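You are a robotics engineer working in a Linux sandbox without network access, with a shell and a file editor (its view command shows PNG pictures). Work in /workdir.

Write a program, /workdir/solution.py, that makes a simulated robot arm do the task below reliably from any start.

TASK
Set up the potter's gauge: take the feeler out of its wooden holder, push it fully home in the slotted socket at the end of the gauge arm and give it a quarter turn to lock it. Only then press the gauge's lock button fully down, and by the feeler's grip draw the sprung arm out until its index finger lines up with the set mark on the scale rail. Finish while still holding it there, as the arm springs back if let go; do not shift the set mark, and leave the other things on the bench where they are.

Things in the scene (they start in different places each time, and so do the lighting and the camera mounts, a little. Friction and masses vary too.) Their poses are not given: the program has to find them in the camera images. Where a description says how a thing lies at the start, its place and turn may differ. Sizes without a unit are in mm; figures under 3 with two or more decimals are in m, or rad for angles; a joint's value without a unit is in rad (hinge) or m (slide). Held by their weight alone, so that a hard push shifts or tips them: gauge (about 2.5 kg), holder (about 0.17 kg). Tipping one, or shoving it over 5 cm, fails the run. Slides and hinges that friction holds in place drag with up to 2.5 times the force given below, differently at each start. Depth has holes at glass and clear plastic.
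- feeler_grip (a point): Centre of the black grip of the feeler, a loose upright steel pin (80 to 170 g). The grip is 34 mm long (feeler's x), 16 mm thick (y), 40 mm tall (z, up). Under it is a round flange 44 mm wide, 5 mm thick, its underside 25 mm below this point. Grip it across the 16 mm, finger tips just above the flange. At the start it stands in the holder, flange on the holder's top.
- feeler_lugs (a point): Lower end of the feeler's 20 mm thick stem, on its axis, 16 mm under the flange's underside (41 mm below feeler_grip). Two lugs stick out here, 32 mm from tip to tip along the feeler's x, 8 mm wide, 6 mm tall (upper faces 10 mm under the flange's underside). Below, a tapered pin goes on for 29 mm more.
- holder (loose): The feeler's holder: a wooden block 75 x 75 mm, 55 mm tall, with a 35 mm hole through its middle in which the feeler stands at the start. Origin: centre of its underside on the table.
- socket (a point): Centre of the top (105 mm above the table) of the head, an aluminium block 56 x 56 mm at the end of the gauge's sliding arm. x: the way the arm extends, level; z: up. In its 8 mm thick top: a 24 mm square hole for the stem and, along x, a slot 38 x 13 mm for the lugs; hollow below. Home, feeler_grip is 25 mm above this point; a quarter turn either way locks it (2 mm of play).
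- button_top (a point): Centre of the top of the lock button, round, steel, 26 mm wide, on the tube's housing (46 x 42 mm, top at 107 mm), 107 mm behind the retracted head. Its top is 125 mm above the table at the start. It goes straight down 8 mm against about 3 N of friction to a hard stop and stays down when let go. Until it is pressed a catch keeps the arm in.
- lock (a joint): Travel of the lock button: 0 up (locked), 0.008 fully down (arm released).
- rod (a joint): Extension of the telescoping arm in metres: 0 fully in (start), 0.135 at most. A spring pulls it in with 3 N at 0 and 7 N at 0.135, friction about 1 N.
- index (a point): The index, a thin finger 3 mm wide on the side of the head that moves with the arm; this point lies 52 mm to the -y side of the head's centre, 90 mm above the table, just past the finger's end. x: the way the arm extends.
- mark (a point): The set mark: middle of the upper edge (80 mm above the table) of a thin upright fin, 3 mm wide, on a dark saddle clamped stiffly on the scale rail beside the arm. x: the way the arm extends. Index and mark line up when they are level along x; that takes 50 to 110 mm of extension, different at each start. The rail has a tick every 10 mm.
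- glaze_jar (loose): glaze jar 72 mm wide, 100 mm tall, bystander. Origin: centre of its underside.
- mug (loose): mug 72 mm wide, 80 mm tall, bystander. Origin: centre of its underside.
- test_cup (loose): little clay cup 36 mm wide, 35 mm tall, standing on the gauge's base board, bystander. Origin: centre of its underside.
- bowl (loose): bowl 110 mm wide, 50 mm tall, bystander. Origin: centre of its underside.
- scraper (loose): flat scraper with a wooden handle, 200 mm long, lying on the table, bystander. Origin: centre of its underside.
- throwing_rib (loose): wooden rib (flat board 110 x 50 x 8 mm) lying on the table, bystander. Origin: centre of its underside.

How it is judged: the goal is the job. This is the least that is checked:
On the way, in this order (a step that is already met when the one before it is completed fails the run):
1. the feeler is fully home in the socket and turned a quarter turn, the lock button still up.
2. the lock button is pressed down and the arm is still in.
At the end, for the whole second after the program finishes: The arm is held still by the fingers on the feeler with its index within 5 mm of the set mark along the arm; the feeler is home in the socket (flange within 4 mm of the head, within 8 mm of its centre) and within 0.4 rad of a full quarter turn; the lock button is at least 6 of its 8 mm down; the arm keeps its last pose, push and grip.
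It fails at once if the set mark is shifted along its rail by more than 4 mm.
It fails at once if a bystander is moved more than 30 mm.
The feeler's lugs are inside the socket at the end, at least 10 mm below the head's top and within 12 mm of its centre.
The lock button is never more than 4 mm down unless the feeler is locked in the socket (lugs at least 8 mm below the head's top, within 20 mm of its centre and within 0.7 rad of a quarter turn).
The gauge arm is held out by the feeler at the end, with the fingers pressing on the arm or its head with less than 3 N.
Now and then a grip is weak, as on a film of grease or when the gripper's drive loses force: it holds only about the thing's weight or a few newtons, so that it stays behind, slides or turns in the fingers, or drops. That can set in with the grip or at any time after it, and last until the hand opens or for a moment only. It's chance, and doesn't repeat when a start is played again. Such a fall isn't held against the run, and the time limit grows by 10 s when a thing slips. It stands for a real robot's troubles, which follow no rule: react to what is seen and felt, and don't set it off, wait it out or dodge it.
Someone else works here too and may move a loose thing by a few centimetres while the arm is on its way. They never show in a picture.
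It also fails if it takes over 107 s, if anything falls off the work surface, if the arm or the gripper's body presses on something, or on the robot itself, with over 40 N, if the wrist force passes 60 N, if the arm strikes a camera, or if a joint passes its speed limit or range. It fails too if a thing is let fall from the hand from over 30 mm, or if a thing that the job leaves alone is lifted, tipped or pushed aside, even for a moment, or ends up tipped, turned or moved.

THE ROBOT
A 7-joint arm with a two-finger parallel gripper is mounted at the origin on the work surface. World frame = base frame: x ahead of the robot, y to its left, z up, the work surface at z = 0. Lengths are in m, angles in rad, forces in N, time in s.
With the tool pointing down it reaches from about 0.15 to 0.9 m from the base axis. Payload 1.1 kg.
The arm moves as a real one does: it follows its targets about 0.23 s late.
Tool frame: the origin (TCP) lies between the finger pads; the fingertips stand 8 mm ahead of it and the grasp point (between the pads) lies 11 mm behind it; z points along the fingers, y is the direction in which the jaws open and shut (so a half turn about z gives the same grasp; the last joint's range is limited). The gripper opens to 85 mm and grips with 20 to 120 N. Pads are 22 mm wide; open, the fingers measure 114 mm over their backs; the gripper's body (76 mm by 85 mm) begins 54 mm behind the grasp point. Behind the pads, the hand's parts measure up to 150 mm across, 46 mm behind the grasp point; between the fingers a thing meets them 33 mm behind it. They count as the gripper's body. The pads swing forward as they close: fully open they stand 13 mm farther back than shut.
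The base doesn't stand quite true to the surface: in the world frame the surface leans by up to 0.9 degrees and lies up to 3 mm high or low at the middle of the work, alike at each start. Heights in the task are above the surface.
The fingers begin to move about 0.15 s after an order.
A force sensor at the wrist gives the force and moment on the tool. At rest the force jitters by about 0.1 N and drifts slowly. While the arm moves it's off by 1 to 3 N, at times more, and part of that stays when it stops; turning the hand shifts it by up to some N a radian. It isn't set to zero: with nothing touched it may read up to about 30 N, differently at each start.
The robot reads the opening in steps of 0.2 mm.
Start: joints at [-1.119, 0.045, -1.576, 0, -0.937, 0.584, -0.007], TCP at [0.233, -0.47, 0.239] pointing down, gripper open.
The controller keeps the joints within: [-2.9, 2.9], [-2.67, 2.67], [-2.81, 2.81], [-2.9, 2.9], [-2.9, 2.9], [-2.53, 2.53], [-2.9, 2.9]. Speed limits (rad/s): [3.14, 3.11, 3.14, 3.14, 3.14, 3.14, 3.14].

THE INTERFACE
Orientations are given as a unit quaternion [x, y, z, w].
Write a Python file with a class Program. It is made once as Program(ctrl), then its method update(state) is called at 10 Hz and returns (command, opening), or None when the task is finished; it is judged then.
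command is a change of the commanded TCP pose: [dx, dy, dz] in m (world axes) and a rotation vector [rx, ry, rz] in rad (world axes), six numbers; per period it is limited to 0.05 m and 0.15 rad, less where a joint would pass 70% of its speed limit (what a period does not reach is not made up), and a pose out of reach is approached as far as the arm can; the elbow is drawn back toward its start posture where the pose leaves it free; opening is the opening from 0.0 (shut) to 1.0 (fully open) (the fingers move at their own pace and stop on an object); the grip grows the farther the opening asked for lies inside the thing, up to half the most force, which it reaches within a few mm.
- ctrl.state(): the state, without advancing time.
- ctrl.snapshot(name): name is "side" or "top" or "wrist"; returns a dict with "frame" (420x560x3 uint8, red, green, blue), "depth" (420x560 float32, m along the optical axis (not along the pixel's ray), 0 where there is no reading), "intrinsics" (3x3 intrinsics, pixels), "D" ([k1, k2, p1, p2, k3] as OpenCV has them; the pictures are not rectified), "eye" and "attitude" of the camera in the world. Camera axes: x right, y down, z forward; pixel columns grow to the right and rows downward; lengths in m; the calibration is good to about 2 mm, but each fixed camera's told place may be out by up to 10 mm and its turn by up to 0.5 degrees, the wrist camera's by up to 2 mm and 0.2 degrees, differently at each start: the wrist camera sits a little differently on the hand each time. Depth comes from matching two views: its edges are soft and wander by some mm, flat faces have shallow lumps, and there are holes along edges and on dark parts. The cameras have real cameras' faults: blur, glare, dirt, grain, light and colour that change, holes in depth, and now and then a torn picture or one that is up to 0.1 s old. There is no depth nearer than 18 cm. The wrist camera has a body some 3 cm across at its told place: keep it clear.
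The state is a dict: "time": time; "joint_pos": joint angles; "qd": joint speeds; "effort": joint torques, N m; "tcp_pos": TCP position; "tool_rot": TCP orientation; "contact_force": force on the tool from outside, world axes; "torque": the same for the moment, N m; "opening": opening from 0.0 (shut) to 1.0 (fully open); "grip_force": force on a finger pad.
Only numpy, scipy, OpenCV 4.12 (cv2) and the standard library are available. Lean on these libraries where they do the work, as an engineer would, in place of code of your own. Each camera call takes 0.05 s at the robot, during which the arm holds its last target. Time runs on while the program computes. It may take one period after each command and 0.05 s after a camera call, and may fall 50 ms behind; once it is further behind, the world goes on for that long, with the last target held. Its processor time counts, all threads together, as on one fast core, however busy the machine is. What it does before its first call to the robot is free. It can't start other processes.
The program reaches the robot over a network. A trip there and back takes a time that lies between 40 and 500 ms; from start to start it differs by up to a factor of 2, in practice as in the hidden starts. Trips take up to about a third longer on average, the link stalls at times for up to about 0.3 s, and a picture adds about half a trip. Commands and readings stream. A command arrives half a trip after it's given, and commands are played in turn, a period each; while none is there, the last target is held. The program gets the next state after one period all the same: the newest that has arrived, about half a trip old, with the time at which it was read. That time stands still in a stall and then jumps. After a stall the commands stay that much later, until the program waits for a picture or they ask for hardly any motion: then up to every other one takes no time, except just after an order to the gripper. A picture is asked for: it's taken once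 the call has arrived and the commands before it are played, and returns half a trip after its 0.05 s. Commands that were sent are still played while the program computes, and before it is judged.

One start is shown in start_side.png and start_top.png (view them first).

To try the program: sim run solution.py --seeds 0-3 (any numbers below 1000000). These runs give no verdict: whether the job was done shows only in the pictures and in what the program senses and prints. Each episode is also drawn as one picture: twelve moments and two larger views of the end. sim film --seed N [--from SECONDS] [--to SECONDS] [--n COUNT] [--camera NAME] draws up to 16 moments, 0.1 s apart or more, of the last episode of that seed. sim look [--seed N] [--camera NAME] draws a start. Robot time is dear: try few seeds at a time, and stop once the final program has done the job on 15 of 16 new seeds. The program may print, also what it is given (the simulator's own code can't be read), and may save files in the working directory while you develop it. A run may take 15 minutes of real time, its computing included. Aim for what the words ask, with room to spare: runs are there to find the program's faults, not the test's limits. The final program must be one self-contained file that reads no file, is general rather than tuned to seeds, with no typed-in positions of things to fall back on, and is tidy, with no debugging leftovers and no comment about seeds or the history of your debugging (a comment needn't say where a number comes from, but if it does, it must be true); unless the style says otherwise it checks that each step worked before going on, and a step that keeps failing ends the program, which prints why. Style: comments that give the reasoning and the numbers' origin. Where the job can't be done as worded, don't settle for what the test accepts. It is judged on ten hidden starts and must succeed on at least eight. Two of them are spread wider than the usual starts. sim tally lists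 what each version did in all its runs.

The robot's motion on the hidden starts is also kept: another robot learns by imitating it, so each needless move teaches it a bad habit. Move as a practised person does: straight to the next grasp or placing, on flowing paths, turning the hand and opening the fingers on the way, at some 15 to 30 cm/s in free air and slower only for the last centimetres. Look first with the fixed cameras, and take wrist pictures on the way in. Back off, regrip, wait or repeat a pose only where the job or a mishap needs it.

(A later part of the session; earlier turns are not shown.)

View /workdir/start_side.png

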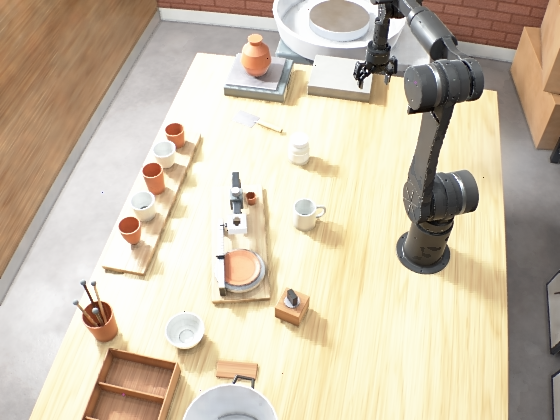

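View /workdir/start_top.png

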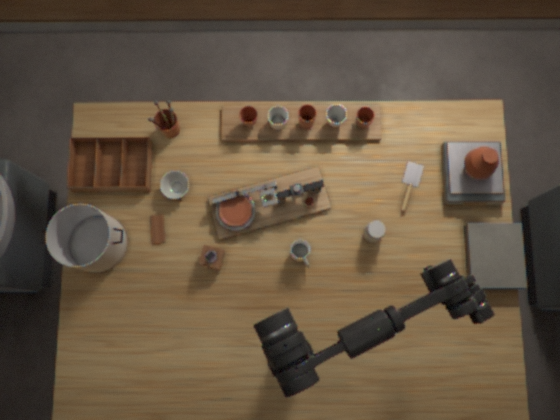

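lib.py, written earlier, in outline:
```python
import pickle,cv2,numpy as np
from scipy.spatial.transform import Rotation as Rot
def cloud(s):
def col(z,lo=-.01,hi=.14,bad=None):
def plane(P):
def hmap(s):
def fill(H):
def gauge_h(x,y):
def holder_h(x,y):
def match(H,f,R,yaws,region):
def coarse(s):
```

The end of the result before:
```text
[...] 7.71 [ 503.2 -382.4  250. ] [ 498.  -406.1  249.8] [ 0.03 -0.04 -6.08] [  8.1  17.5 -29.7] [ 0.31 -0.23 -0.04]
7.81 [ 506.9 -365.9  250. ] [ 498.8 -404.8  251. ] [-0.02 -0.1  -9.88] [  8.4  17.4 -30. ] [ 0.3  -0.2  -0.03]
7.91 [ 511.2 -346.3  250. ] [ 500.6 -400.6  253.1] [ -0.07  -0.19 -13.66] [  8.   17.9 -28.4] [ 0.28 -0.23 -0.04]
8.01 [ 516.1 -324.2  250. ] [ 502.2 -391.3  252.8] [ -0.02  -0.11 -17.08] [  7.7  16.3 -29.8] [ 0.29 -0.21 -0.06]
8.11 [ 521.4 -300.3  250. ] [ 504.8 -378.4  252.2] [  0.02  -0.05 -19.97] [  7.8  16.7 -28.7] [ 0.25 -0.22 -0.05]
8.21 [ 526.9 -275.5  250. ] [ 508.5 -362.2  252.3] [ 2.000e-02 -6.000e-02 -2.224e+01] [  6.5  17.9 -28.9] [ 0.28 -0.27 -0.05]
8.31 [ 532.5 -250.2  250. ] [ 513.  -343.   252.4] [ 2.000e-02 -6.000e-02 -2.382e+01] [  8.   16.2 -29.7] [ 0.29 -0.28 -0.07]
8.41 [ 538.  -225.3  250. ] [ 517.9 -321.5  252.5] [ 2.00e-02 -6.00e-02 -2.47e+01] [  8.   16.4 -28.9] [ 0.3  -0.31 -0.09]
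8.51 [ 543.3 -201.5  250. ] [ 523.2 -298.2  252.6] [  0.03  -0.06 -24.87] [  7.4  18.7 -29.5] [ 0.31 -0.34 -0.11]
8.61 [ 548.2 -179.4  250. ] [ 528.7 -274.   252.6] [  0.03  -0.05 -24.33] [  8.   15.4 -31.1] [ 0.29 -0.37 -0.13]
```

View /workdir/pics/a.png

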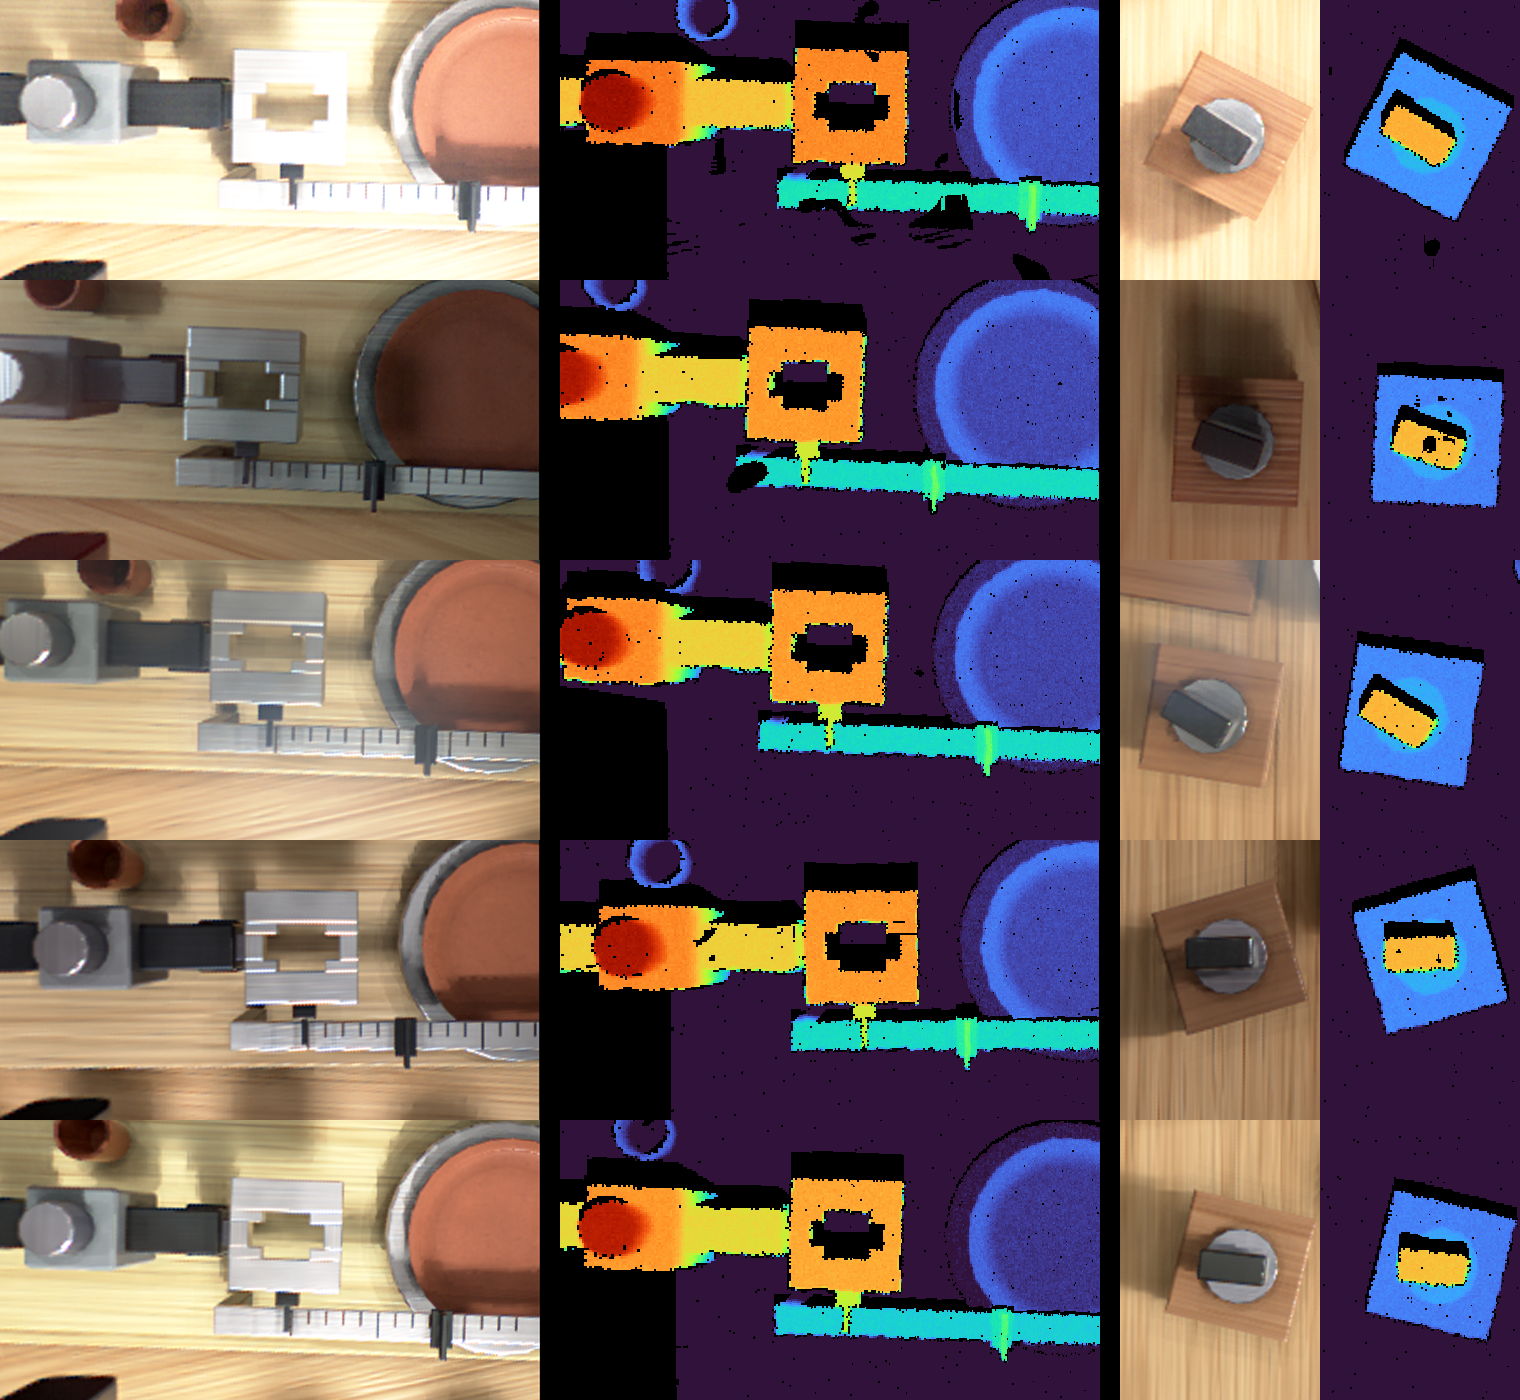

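```bash
cd /workdir; cat > v7.py <<'E'
from lib import *
from scipy.optimize import minimize
from scipy.special import expit
def rot2(a): return np.array([[np.cos(a),-np.sin(a)],[np.sin(a),np.cos(a)]])
def box(q,hx,hy,s=.0005): return expit((hx-abs(q[:,0]))/s)*expit((hy-abs(q[:,1]))/s)
def table(p):
    P=cloud(p)[::4,::4][p['depth'][::4,::4]>0]; P=P[abs(P[:,2])<.03]
    A=np.c_[P[:,:2],np.ones(len(P))]; rng=np.random.default_rng(0); best=0
    for i in range(60):
        k=rng.choice(len(P),3); 
        try:c=np.linalg.solve(A[k],P[k,2])
        except: continue
        m=abs(A@c-P[:,2])<.002
        if m.sum()>best: best=m.sum(); mm=m
    return np.linalg.lstsq(A[mm],P[mm,2],rcond=None)[0]
def face(p,c,xy,yaw,h0,shape,R):
    P=cloud(p); ok=p['depth']>0; h=P[...,2]-P[...,:2]@c[:2]-c[2]
    near=ok&(np.linalg.norm(P[...,:2]-xy,axis=-1)<R)&(abs(h-h0)<.006)
    ht=np.median(h[near]); xy=np.median(P[near][:,:2],0); z=ht+c@[*xy,1]
    q=dict(p); q['depth']=np.ones_like(p['depth']); D=cloud(q)-p['eye']; X=(p['eye']+D*((z-p['eye'][2])/D[...,2])[...,None])[...,:2]
    sel=np.linalg.norm(X-xy,axis=-1)<R
    w=np.where(ok,np.where(abs(h-ht)<.005,1,np.where(h<ht,-1,0)),-.5)[sel]; X=X[sel]
    best=None
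    for a in yaw:
        f=lambda v,s:-(w*shape((X-xy-v[:2]*1e-3)@rot2(a+v[2]*.02),s)).sum()
        r=minimize(f,np.zeros(3),args=(.002,)); r=minimize(f,r.x,args=(.0005,))
        if best is None or r.fun<best[0]: best=(r.fun,xy+r.x[:2]*1e-3,a+r.x[2]*.02,ht,z)
    return best
if __name__=='__main__':
  for sd in range(5):
    log,pics=pickle.load(open(f'e/e{sd}.pkl','rb'))
    g,h,c=coarse(pics[0]); print(sd,np.round(g[1:],3),np.round(h[1:],3))
    for p in pics[1:5]:
        c=table(p)
        try: r=face(p,c,np.array(h[1:3]),[0],.1,lambda q,s:box(q,.017,.008,s),.04); print('  grip %.0f'%r[0],(r[1]*1e3).round(1),'%.1f %.1f %.1f'%(np.degrees(r[2]),r[3]*1e3,r[4]*1e3))
        except Exception as e: print('x')
    for k,p in enumerate(pics[5:]):
        c=table(p)
        r=face(p,c,np.array(g[1:3]),[g[3]],.105,lambda q,s:box(q,.028,.028,s)*(1-np.maximum(box(q,.012,.012,s),box(q,.019,.0065,s))),.055); print('  head %.0f'%r[0],(r[1]*1e3).round(1),'%.1f %.1f %.1f'%(np.degrees(r[2]),r[3]*1e3,r[4]*1e3),c.round(4))
        if k==3 and sd<2:
            P=cloud(p)[p['depth']>0]; hh=P[:,2]-P[:,:2]@c[:2]-c[2]; q=(P[:,:2]-r[1])@rot2(r[2])
            if sd==1:
                im=np.zeros((400,1000),np.float32)-1; i=(200-q[:,1]*2000).astype(int); j=(500+q[:,0]*2000).astype(int); m=(i>=0)&(i<400)&(j>=0)&(j<1000); np.maximum.at(im,(i[m],j[m]),hh[m]); im=cv2.dilate(im,np.ones((3,3)))
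                cv2.imwrite('pics/a.png',cv2.resize(col(im,0,.13,im<-.5),None,fx=2,fy=2,interpolation=0))
            for nm,m in dict(rail=(abs(q[:,1]+.05)<.02)&(hh>.06)&(hh<.072)&(q[:,0]>-.08),fin=(q[:,1]<-.035)&(hh>.076)&(q[:,0]>.03),board=(hh>.008)&(hh<.022)&(abs(q[:,0])<.25)&(abs(q[:,1])<.1),plate=(hh>.035)&(hh<.058)&(q[:,0]>.04)&(q[:,1]>-.04)&(q[:,1]<.1)&(q[:,0]<.25),tube=(hh>.09)&(hh<.1)&(q[:,0]<-.14)&(q[:,0]>-.22)&(abs(q[:,1])<.03),btn=(hh>.12)&(np.hypot(q[:,0]+.107,q[:,1])<.03),idx=(hh>.085)&(q[:,1]<-.038)&(abs(q[:,0])<.02)).items():
                print('     ',nm,m.sum(),(np.percentile(np.c_[q[m],hh[m]],[1,50,99],axis=0).T*1e3).round(1).tolist())
E
python3 v7.py 2>&1 | grep -v -i warn
```

View /workdir/pics/a.png

```text
0 [ 0.578 -0.062  1.292] [ 0.498 -0.406  1.047]
  grip -353 [ 496.7 -403.2] -32.7 99.6 101.8
  grip -530 [ 497.2 -403.2] -32.8 99.5 101.6
  grip -622 [ 497.8 -403. ] -32.0 99.4 101.4
  grip -750 [ 498.2 -403.1] -31.6 99.4 101.3
  head -1381 [581.9 -58.1] 72.6 104.5 106.5 [-0.0111  0.002   0.0086]
  head -2297 [581.9 -57.8] 72.7 104.5 106.5 [-0.0106  0.0028  0.0083]
  head -2120 [581.8 -56.9] 73.0 104.5 106.4 [-0.0112  0.0015  0.0085]
  head -1858 [581.3 -57.2] 72.9 104.5 106.4 [-0.0069  0.0068  0.0063]
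      rail 3066 [[-42.2, 85.6, 201.5], [-58.7, -51.2, -42.7], [62.2, 68.6, 71.4]]
      fin 94 [[96.3, 97.8, 101.1], [-65.8, -54.0, -41.8], [76.1, 78.8, 80.6]]
      board 14996 [[-216.2, -76.3, 214.3], [-82.6, -38.6, 84.5], [10.9, 17.9, 20.7]]
      plate 8941 [[58.6, 127.3, 198.1], [-38.4, 6.0, 69.4], [40.2, 47.1, 53.7]]
      tube 1519 [[-208.3, -173.6, -140.8], [-11.0, -0.6, 12.3], [90.7, 96.6, 98.4]]
      btn 593 [[-117.9, -105.6, -94.5], [-11.3, -0.3, 11.8], [120.3, 124.5, 126.2]]
      idx 25 [[-0.5, -0.2, 0.8], [-50.6, -44.6, -38.9], [85.5, 90.9, 92.8]]
  head -2793 [581.8 -59.4] 73.1 104.5 106.8 [-0.0066  0.0062  0.0066]
  head -3033 [581.  -56.4] 72.2 104.5 105.8 [-0.0071  0.0068  0.0059]
1 [0.598 0.006 1.868] [ 0.518 -0.294  0.   ]
  grip -303 [ 521.7 -306.2] -18.8 100.0 99.8
  grip -419 [ 522.1 -305.8] -18.8 100.1 99.9
  grip -603 [ 522.9 -305.5] -19.1 100.0 99.9
  grip -533 [ 522.9 -305.5] -19.1 100.0 100.0
  head -1568 [605.3 -11. ] 105.4 105.3 104.5 [-0.0088 -0.0004  0.0045]
  head -2201 [605.  -10.4] 104.8 105.2 104.7 [-0.0086  0.0003  0.0046]
  head -1965 [604.6 -10.3] 105.0 105.1 104.7 [-0.0084  0.0002  0.0046]
  head -2089 [605.2  -8.6] 104.7 105.2 104.6 [-0.009   0.004   0.0049]
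      rail 3320 [[-41.8, 89.7, 202.8], [-58.8, -51.3, -42.8], [62.2, 69.0, 71.1]]
      fin 102 [[66.4, 68.8, 71.9], [-65.5, -53.6, -42.1], [76.1, 79.1, 81.0]]
      board 16608 [[-216.4, -71.2, 215.9], [-83.4, -42.2, 84.3], [11.5, 18.0, 20.3]]
      plate 9044 [[59.2, 128.3, 199.5], [-38.7, 6.3, 69.8], [40.5, 47.4, 54.2]]
      tube 1504 [[-208.6, -173.8, -140.5], [-11.9, -1.3, 11.2], [91.1, 97.2, 98.8]]
      btn 602 [[-119.2, -105.9, -95.4], [-12.2, -1.1, 11.1], [120.3, 125.1, 126.9]]
      idx 29 [[-2.1, -0.1, 1.2], [-50.9, -43.9, -38.3], [85.6, 91.5, 93.4]]
  head -2838 [606.7  -9.5] 104.7 105.0 104.8 [-0.0091  0.0039  0.0054]
  head -3335 [604.5  -8.4] 104.6 105.1 104.5 [-0.0094  0.0041  0.0051]
2 [0.606 0.022 1.344] [0.538 0.382 1.396]
  grip -340 [526.3 373.4] -29.9 100.0 100.3
  grip -506 [526.8 373.5] -30.2 100.0 100.4
  grip -612 [527.4 373.6] -30.4 99.9 100.4
  grip -742 [527.8 373.7] -29.9 99.9 100.4
  head -1568 [598.1  17.3] 74.9 105.3 104.4 [-0.0071 -0.      0.0033]
  head -2236 [598.1  17.8] 75.2 105.0 104.4 [-0.0066  0.0018  0.0032]
  head -2035 [597.6  18.4] 75.1 105.0 104.3 [-0.0062  0.0018  0.003 ]
  head -1906 [596.8  18.4] 75.2 105.0 104.2 [-0.0078  0.0025  0.0038]
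  head -2745 [597.7  17. ] 74.9 105.0 104.4 [-0.0074  0.0022  0.0039]
  head -3206 [595.8  19.3] 75.3 105.0 104.2 [-0.0078  0.0026  0.0038]
3 [ 0.662 -0.062  1.606] [ 0.526 -0.314  0.349]
  grip -302 [ 525.9 -300. ] 0.8 100.1 100.7
  grip -508 [ 526.  -300.3] 2.7 100.0 100.6
  grip -570 [ 526.9 -300. ] 1.3 100.0 100.6
  grip -643 [ 527.3 -299.9] 1.3 99.9 100.6
  head -1688 [664.5 -51.4] 92.4 105.0 104.6 [-0.0094  0.      0.0058]
  head -2337 [664.5 -51.2] 92.4 105.1 104.7 [-0.0097  0.0007  0.0061]
  head -2109 [664.  -50.5] 91.9 104.9 104.7 [-0.0093 -0.0004  0.006 ]
  head -2084 [664.9 -51.5] 91.8 105.0 104.8 [-0.0082  0.0051  0.0055]
  head -2878 [666.2 -52.9] 92.7 105.0 105.1 [-0.0086  0.005   0.0061]
  head -3340 [664.1 -51.1] 92.4 105.0 104.5 [-0.0085  0.0053  0.0055]
4 [ 0.622 -0.038  1.344] [0.522 0.41  1.222]
  grip -330 [527.7 407.1] -5.6 100.1 99.0
  grip -508 [528.1 406.8] -5.8 100.0 99.1
  grip -616 [528.8 406.9] -5.4 100.1 99.2
  grip -592 [528.8 407. ] -4.8 100.0 99.2
  head -1565 [629.4 -37.2] 75.3 105.0 102.5 [-0.0092  0.0006  0.0033]
  head -2241 [629.5 -37. ] 75.2 105.0 102.6 [-0.0088  0.0004  0.0032]
  head -2045 [629.2 -36.3] 75.2 105.0 102.6 [-0.0088  0.0009  0.0032]
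  head -2103 [629.9 -37.6] 74.9 105.0 102.6 [-0.0086  0.0052  0.0032]
  head -2818 [630.6 -39.1] 75.0 105.1 102.9 [-0.0078  0.0043  0.003 ]
  head -3346 [629.4 -37. ] 74.8 105.0 102.4 [-0.0082  0.005   0.0028]
```

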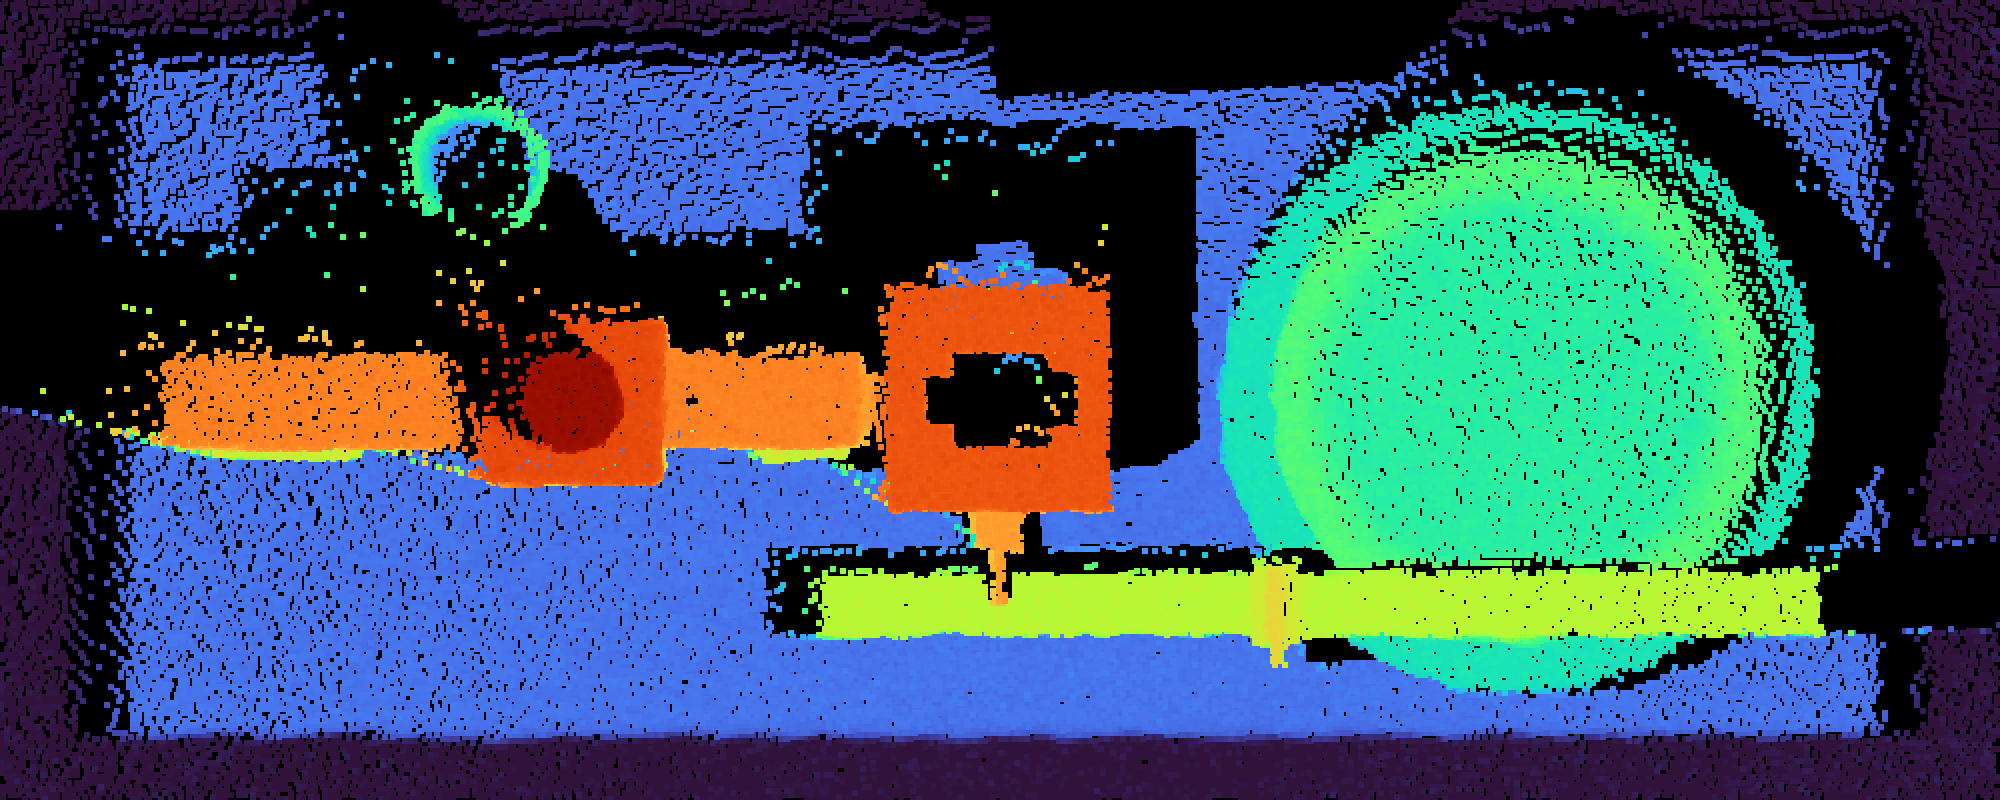

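```bash
cd /workdir; cat > solution.py <<'E'
"""Set up the potter's gauge."""
import cv2
import numpy as np
from scipy.optimize import minimize
from scipy.spatial.transform import Rotation
from scipy.special import expit

DT = 0.1
STROKE = 0.085
TIP = 0.008
GRIP_TOP_IN_HOLDER = 0.100
GRIP_TOP_HOME = 0.150
HEAD_TOP = 0.105
BUTTON_TOP = 0.125
BUTTON_BACK = 0.107
RAIL_TOP = 0.069
RAIL_CENTRE = np.array([0.0805, -0.051])
GRASP_DEPTH = 0.029
FAST = 0.28
ACCEL = 0.7
YAW_ARM = 0.22


class Failure(Exception):
    pass


def rot2(a):
    return np.array([[np.cos(a), -np.sin(a)], [np.sin(a), np.cos(a)]])


def heading(a):
    return np.array([np.cos(a), np.sin(a)])


def nearest(angle, to, period=np.pi):
    return to + (angle - to + period / 2) % period - period / 2


def box(q, hx, hy):
    return np.maximum(abs(q[..., 0]) - hx, abs(q[..., 1]) - hy)


def grip_outline(q):
    return box(q, 0.017, 0.008)


def head_outline(q):
    hole = np.minimum(box(q, 0.012, 0.012), box(q, 0.019, 0.0065))
    return np.maximum(box(q, 0.028, 0.028), -hole)


def button_outline(q):
    return np.linalg.norm(q, axis=-1) - 0.013


def rail_outline(q):
    return box(q, 0.1245, 0.008)


def gauge_heights(q):
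    h = np.zeros(q.shape[:-1], np.float32)
    h[box(q, 0.217, 0.085) < 0] = 0.018
    h[np.linalg.norm(q - [0.130, 0], axis=-1) < 0.072] = 0.048
    h[rail_outline(q - RAIL_CENTRE) < 0] = RAIL_TOP
    h[box(q + [0.105, 0], 0.105, 0.012) < 0] = 0.097
    h[box(q + [BUTTON_BACK, 0], 0.023, 0.021) < 0] = 0.112
    h[box(q, 0.028, 0.028) < 0] = HEAD_TOP
    return h


def holder_heights(q):
    h = np.zeros(q.shape[:-1], np.float32)
    h[box(q, 0.0375, 0.0375) < 0] = 0.055
    h[np.linalg.norm(q, axis=-1) < 0.013] = 0.090
    return h


def grid(half, cell):
    g = np.arange(-round(half / cell), round(half / cell) + 1) * cell
    return np.stack(np.meshgrid(g, g, indexing="ij"), -1)


class Bench:
    def __init__(self, plane=(0.0, 0.0, 0.0)):
        self.rot = Rotation.align_vectors([[-plane[0], -plane[1], 1]], [[0, 0, 1]])[0]
        self.origin = np.array([0, 0, plane[2]])

    def local(self, p):
        return (p - self.origin) @ self.rot.as_matrix()

    def world(self, p):
        return self.rot.apply(p) + self.origin


class View:
    def __init__(self, shot, bench):
        self.shot = shot
        self.eye = bench.local(shot["eye"])
        self.rot = (bench.rot.inv() * Rotation.from_quat(shot["attitude"])).as_matrix()
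        self.valid = shot["depth"] > 0
        rows, cols = self.valid.shape
        pixels = np.stack(np.meshgrid(np.arange(cols), np.arange(rows)), -1).astype(np.float32)
        rays = cv2.undistortPoints(pixels.reshape(-1, 1, 2), shot["intrinsics"], shot["D"])
        rays = np.dstack([rays.reshape(rows, cols, 2), np.ones((rows, cols))])
        self.points = (rays * shot["depth"][..., None]) @ self.rot.T + self.eye

    def table(self, tolerance):
        p = self.points[::5, ::5][self.valid[::5, ::5]]
        p = p[(abs(p[:, 2]) < 0.04) & (p[:, 0] > 0.1)]
        a = np.c_[p[:, :2], np.ones(len(p))]
        picks = np.random.default_rng(0).integers(len(p), size=(80, 3))
        planes = (np.linalg.pinv(a[picks]) @ p[picks, 2:])[..., 0]
        plane = planes[(abs(planes @ a.T - p[:, 2]) < tolerance).sum(1).argmax()]
        for _ in range(2):
            on = abs(a @ plane - p[:, 2]) < tolerance
            plane = np.linalg.lstsq(a[on], p[on, 2], rcond=None)[0]
        return plane

    def sample(self, image, xy, z, how=cv2.INTER_LINEAR):
        q = (np.dstack([xy, np.full(xy.shape[:2], z)]) - self.eye) @ self.rot
        k = self.shot["intrinsics"]
        uv = q[..., :2] / q[..., 2:] * [k[0, 0], k[1, 1]] + k[:2, 2]
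        return cv2.remap(image.astype(np.float32), uv.astype(np.float32), None, how)

    def face(self, outline, size, xy, z, reach, yaws, band=0.005):
        height = self.points[..., 2]

        def votes(level):
            on = abs(height - level) < band
            return np.select([~self.valid, on, height < level], [-0.4, 1.0, -1.0], 0.0)

        cell = 0.0015
        model = grid(size + 0.006, cell)
        area = xy + grid(size + 0.006 + reach, cell)
        seen = self.sample(votes(z), area, z)
        best = (-np.inf,)
        for yaw in yaws:
            d = outline(model @ rot2(yaw))
            inside, rim = d < 0, (d > 0) & (d < 0.006)
            kernel = (inside / inside.sum() - 0.5 * rim / rim.sum()).astype(np.float32)
            _, score, _, (j, i) = cv2.minMaxLoc(cv2.matchTemplate(seen, kernel, cv2.TM_CCORR))
            if score > best[0]:
                best = (score, area[i + len(model) // 2, j + len(model) // 2], yaw)
        score, xy, yaw = best
        spot = self.valid & (abs(height - z) < band)
        spot = self.points[spot]
        spot = spot[outline((spot[:, :2] - xy) @ rot2(yaw)) < -0.001]
        if len(spot) < 30:
            return None
        z = np.median(spot[:, 2])
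        q = grid(size + 0.006, 0.001)
        near = abs(outline(q @ rot2(yaw))) < 0.006
        w, q = self.sample(votes(z), xy + q, z)[near], q[near]

        def cost(v):
            return -w @ expit(-outline((q - v[:2] * 1e-3) @ rot2(yaw + v[2] * 1e-3 / size)) / 0.0006)

        v = minimize(cost, np.zeros(3), method="BFGS", options={"maxiter": 15, "gtol": 0.1}).x
        return Face(xy + v[:2] * 1e-3, z, yaw + v[2] * 1e-3 / size, score / 1.5)


class Face:
    def __init__(self, xy, z, yaw, score):
        self.xy, self.z, self.yaw, self.score = xy, z, yaw, score


def survey(shot):
    view = View(shot, Bench())
    p = Bench(view.table(0.006)).local(view.points[view.valid])
    cell = 0.005
    edges = np.arange(0.0, 1.05, cell), np.arange(-0.75, 0.75, cell)
    p = p[(p[:, 2] > -0.03) & (p[:, 2] < 0.2)]
    total, count = (cv2.GaussianBlur(np.histogram2d(p[:, 0], p[:, 1], edges, weights=w)[0], (0, 0), 0.8)
                    for w in (p[:, 2], None))
    heights = (total / np.maximum(count, 1e-3)).astype(np.float32)

    def match(shape, half, outline, yaws):
        model = grid(half, cell)
        best = (np.inf,)
        for yaw in yaws:
            q = model @ rot2(yaw)
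            mask = (outline(q) < 0).astype(np.float32)
            error = cv2.matchTemplate(heights, cv2.GaussianBlur(shape(q), (0, 0), 1.0), cv2.TM_SQDIFF, mask=mask)
            low, _, (j, i), _ = cv2.minMaxLoc(error)
            if low / mask.sum() < best[0]:
                middle = len(model) // 2
                best = (low / mask.sum(), np.array([edges[0][i + middle], edges[1][j + middle]]) + cell / 2, yaw)
        return Face(best[1], 0.0, best[2], np.sqrt(max(best[0], 0.0)))

    def gauge(yaws):
        return match(gauge_heights, 0.245, lambda q: box(q, 0.225, 0.09), yaws)

    rough = gauge(np.radians(np.arange(0, 360, 10))).yaw
    holder = match(holder_heights, 0.06, lambda q: np.linalg.norm(q, axis=-1) - 0.06, np.radians(np.arange(0, 90, 15)))
    return gauge(rough + np.radians(np.arange(-6, 7, 2))), holder


def plan(corners, speeds, blend, end_speed=0.0):
    scale = np.array([1, 1, 1, YAW_ARM])
    c = np.array(corners) * scale
    line, limit = [c[0]], [speeds[0]]
    u = np.linspace(0, 1, 9)[:, None]
    for k in range(1, len(c) - 1):
        a, b = (c[k] + (o - c[k]) * min(blend / max(np.linalg.norm(o - c[k]), 1e-6), 0.5) for o in (c[k - 1], c[k + 1]))
        line += list((1 - u) ** 2 * a + 2 * u * (1 - u) * c[k] + u ** 2 * b)
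        limit += [speeds[k - 1]] * 4 + [min(speeds[k - 1:k + 1])] + [speeds[k]] * 4
    line, limit = np.array(line + [c[-1]]), limit + [speeds[-1]]
    arc = np.r_[0, np.cumsum(np.linalg.norm(np.diff(line, axis=0), axis=1))]
    s = np.linspace(0, arc[-1] + 1e-6, 200)
    v = np.interp(s, arc, limit)
    v[0], v[-1] = 0.0, end_speed
    v = np.sqrt((v ** 2 + 2 * ACCEL * abs(s[:, None] - s)).min(1))
    t = np.r_[0, np.cumsum(2 * np.diff(s) / (v[1:] + v[:-1]))]
    at = np.interp(np.linspace(0, t[-1], int(np.ceil(t[-1] / DT)) + 1)[1:], t, s)
    return np.stack([np.interp(at, arc, x) for x in line.T], 1) / scale


class Program:
    def __init__(self, ctrl):
        self.ctrl = ctrl
        self.bench = Bench()
        self.gap = STROKE
        self.script = None

    def update(self, state):
        self.state = state
        if self.script is None:
            self.sent_pos = np.array(state["tcp_pos"])
            self.sent_rot = Rotation.from_quat(state["tool_rot"])
            x = self.sent_rot.apply([1, 0, 0])
            self.pose = np.r_[self.sent_pos, np.arctan2(x[1], x[0])]
            self.script = self.job()
        try:
            next(self.script)
        except StopIteration:
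            return None
        except Failure as why:
            print("Gave up:", why)
            return None
        pos = self.bench.world(self.pose[:3])
        rot = self.bench.rot * Rotation.from_euler("xz", [np.pi, self.pose[3]])
        command = np.r_[pos - self.sent_pos, (rot * self.sent_rot.inv()).as_rotvec()]
        self.sent_pos, self.sent_rot = pos, rot
        return command, self.gap / STROKE

    @property
    def tcp(self):
        return self.bench.local(np.array(self.state["tcp_pos"]))

    @property
    def force(self):
        return np.array(self.state["contact_force"])

    @property
    def width(self):
        return self.state["opening"] * STROKE

    def note(self, *a):
        pass

    def hold(self, seconds):
        for _ in range(round(seconds / DT)):
            yield

    def glide(self, *legs, blend=0.04, end_speed=0.0):
        corners = [self.pose] + [np.r_[xy, z, yaw] for xy, z, yaw, _ in legs]
        for self.pose in plan(corners, [leg[3] for leg in legs], blend, end_speed):
            yield

    def look(self):
        return View(self.ctrl.snapshot("wrist"), self.bench)

    def job(self):
        gauge, holder = survey(self.ctrl.snapshot("top"))
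        self.note("survey", gauge, holder)
        self.gap = 0.06
        yield from self.glide((holder.xy - [0.03, 0], 0.2, 0.0, FAST), (holder.xy - [0.025, 0], 0.17, 0.0, FAST))
        yield from self.hold(0.2)
        shot = self.ctrl.snapshot("wrist")
        self.bench = Bench(View(shot, Bench()).table(0.002))
        self.pose[:3] = self.bench.local(self.sent_pos)
        grip = View(shot, self.bench).face(grip_outline, 0.019, holder.xy, GRIP_TOP_IN_HOLDER, 0.07, np.radians(np.arange(-90, 90, 10)))
        self.note("grip", grip)
        yaw = nearest(grip.yaw, 0)
        self.gap = 0.045
        yield from self.glide((grip.xy, grip.z + 0.02, yaw, 0.2), (grip.xy, grip.z - GRASP_DEPTH, yaw, 0.1), blend=0.02)
        yield from self.hold(0.1)
        self.gap = 0.0
        yield from self.hold(0.9)
        self.note("grasped")
        self.look()
        lead = gauge.yaw if (gauge.xy - grip.xy) @ heading(gauge.yaw) > 0 else gauge.yaw - np.pi
        yield from self.glide((grip.xy, 0.17, yaw, 0.2), (grip.xy + (gauge.xy - grip.xy) * .25, 0.22, yaw + (lead - yaw) * .25, FAST), (gauge.xy - 0.035 * heading(lead), 0.21, lead, FAST))
        yield from self.hold(0.3)
        head = self.look().face(head_outline, 0.04, gauge.xy, HEAD_TOP, 0.05, gauge.yaw + np.radians(np.arange(-9, 10, 3)))
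        self.note("head", head)
        lead = nearest(head.yaw, lead)
        home = head.z + 0.045 - GRASP_DEPTH
        yield from self.glide((head.xy, home + 0.058, lead, 0.15), (head.xy, home + 0.02, lead, 0.06), blend=0.015, end_speed=0.02)
        zero = self.force
        self.note("creep")
        while self.force[2] - zero[2] < 5 and self.pose[2] > home - 0.008:
            self.pose[2] -= 0.001
            yield
        self.note("seat", home)
        yield from self.hold(0.8)
        self.pose[2] = seat = self.tcp[2] + 0.0005
        yield from self.hold(0.3)
        side = head.yaw - np.pi / 2
        yield from self.glide((head.xy, seat, side, FAST))
        yield from self.hold(0.4)
        self.note("turned")
        self.gap = 0.04
        yield from self.hold(0.4)
        ex = heading(head.yaw)
        yield from self.glide((head.xy, 0.19, side, 0.2), (head.xy - 0.06 * ex, 0.2, side, FAST))
        yield from self.hold(0.3)
        view = self.look()
        grip = view.face(grip_outline, 0.019, head.xy, GRIP_TOP_HOME, 0.02, np.radians(np.arange(-90, 90, 10)))
        button = view.face(button_outline, 0.013, head.xy - BUTTON_BACK * ex, BUTTON_TOP, 0.02, [0.0])
        rail = view.face(rail_outline, 0.125, head.xy + rot2(head.yaw) @ RAIL_CENTRE, RAIL_TOP, 0.01, head.yaw + np.radians([-2, -1, 0, 1, 2]))
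        self.note("locked", grip, button, rail)
        ex = heading(rail.yaw)
        p = view.points[view.valid]
        q = (p[:, :2] - head.xy) @ rot2(rail.yaw)
        fin = (abs(q[:, 0] - 0.08) < 0.045) & (abs(q[:, 1] + 0.054) < 0.012) & (abs(p[:, 2] - rail.z - 0.010) < 0.004)
        out = np.median(q[fin, 0])
        self.note("mark", out, fin.sum())
        self.gap = 0.0
        yield from self.glide((button.xy, 0.165, side, 0.2), (button.xy, button.z + TIP + 0.004, side, 0.1), end_speed=0.015)
        zero = self.force
        self.note("press", button.z + TIP)
        while self.force[2] - zero[2] < 12 and self.pose[2] > button.z + TIP - 0.016:
            self.pose[2] -= 0.001
            yield
        yield from self.hold(0.6)
        self.note("pressed")
        self.gap = 0.04
        yield from self.glide((button.xy, 0.185, side, 0.2), (head.xy, 0.185, side, FAST), (head.xy, seat, side, 0.12))
        yield from self.hold(0.2)
        self.gap = 0.0
        yield from self.hold(0.9)
        self.note("pull")
        yield from self.glide((head.xy + (out + 0.002) * ex, seat, side, 0.06))
        yield from self.hold(0.6)
        self.look()
        self.note("end")
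        yield from self.hold(0.3)
E
cat > devtail.py <<'E'

import pickle, os
_Base = Program
class _Ctrl:
    def __init__(s, c, pics): s.c=c; s.pics=pics
    def state(s): return s.c.state()
    def snapshot(s, n):
        a=s.c.snapshot(n); s.pics.append(dict(a,name=n,st=s.c.state())); return a
def _f(a):
    if isinstance(a,Face): return '[%.1f %.1f z%.1f yaw%.1f s%.3f]'%(*(a.xy*1e3),a.z*1e3,np.degrees(a.yaw),a.score)
    if isinstance(a,(float,np.floating)): return '%.4f'%a
    if isinstance(a,np.ndarray): return str(a.round(4))
    return str(a)
class Program(_Base):
    def __init__(s, c):
        s.pics=[]; s.log=[]; s.notes=[]
        super().__init__(_Ctrl(c,s.pics))
    def note(s,*a):
        t='%.1f '%s.state['time']+' '.join(_f(x) for x in a); print(t); s.notes.append((len(s.log),t))
    def update(s, st):
        r=super().update(st)
        s.log.append(dict(st,pose=s.pose.copy(),tcp=s.tcp,gap=s.gap))
        if r is None:
            nm='L/%08d_%d.pkl'%(abs(s.pics[0]['eye'][0])*1e8,os.getpid()); print('LOG',nm)
            pickle.dump(dict(log=s.log,pics=s.pics,notes=s.notes,bench=(s.bench.rot.as_quat(),s.bench.origin)),open(nm,'wb'))
        return r
E
cat > go.sh <<'E'
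#!/bin/bash
mkdir -p L; cat solution.py devtail.py $2 > dev.py; sim run dev.py --seeds $1 > out.txt; cat out.txt >> all.txt; grep -v "^seed.*drawn" out.txt; grep drawn out.txt | tail -1
awk '/^seed [0-9]+:/{gsub(":","",$2); s=$2} /LOG/{print "ln -sf " substr($2,3) " L/r" s ".pkl"}' out.txt | sh
E
chmod +x go.sh
cat > tr.py <<'E'
import pickle,sys,numpy as np
from scipy.spatial.transform import Rotation as R
np.set_printoptions(suppress=True,linewidth=200)
d=pickle.load(open(f'L/r{sys.argv[1]}.pkl','rb')); t0,t1=float(sys.argv[2]),float(sys.argv[3]); f0=d['log'][0]['contact_force']; m0=d['log'][0]['torque']
for i,l in enumerate(d['log']):
    if t0<=l['time']<=t1:
        for k,t in d['notes']:
            if k==i: print('  #',t)
        x=R.from_quat(l['tool_rot']).apply([1,0,0])
        print('%.2f cmd %6.1f %6.1f %5.1f %6.1f | tcp %6.1f %6.1f %5.1f %6.1f | F %5.1f %5.1f %5.1f M %5.2f %5.2f %5.2f | gap %.0f w %.1f g %.0f'%(l['time'],*l['pose'][:3]*1e3,np.degrees(l['pose'][3]),*l['tcp']*1e3,np.degrees(np.arctan2(x[1],x[0])),*(l['contact_force']-f0),*(l['torque']-m0),l['gap']*1e3,l['opening']*85,l['grip_force']))
E
cat > pv.py <<'E'
import pickle,sys,numpy as np,cv2
ims=[]
for s in sys.argv[1:]:
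    s,*k=s.split(':'); d=pickle.load(open(f'L/r{s}.pkl','rb')); P=d['pics']
    for p in ([P[int(i)] for i in k] if k else P):
        im=p['frame'][...,::-1].copy(); cv2.putText(im,'%s t=%.1f'%(s,p['st']['time']),(5,410),0,.7,(0,0,255),2); ims.append(im)
while len(ims)%3: ims.append(ims[0]*0)
cv2.imwrite('pics/a.png',np.vstack([np.hstack(ims[i:i+3]) for i in range(0,len(ims),3)]))
E
./go.sh 0-1; python3 tr.py 0 3 40; python3 pv.py 0 1
```

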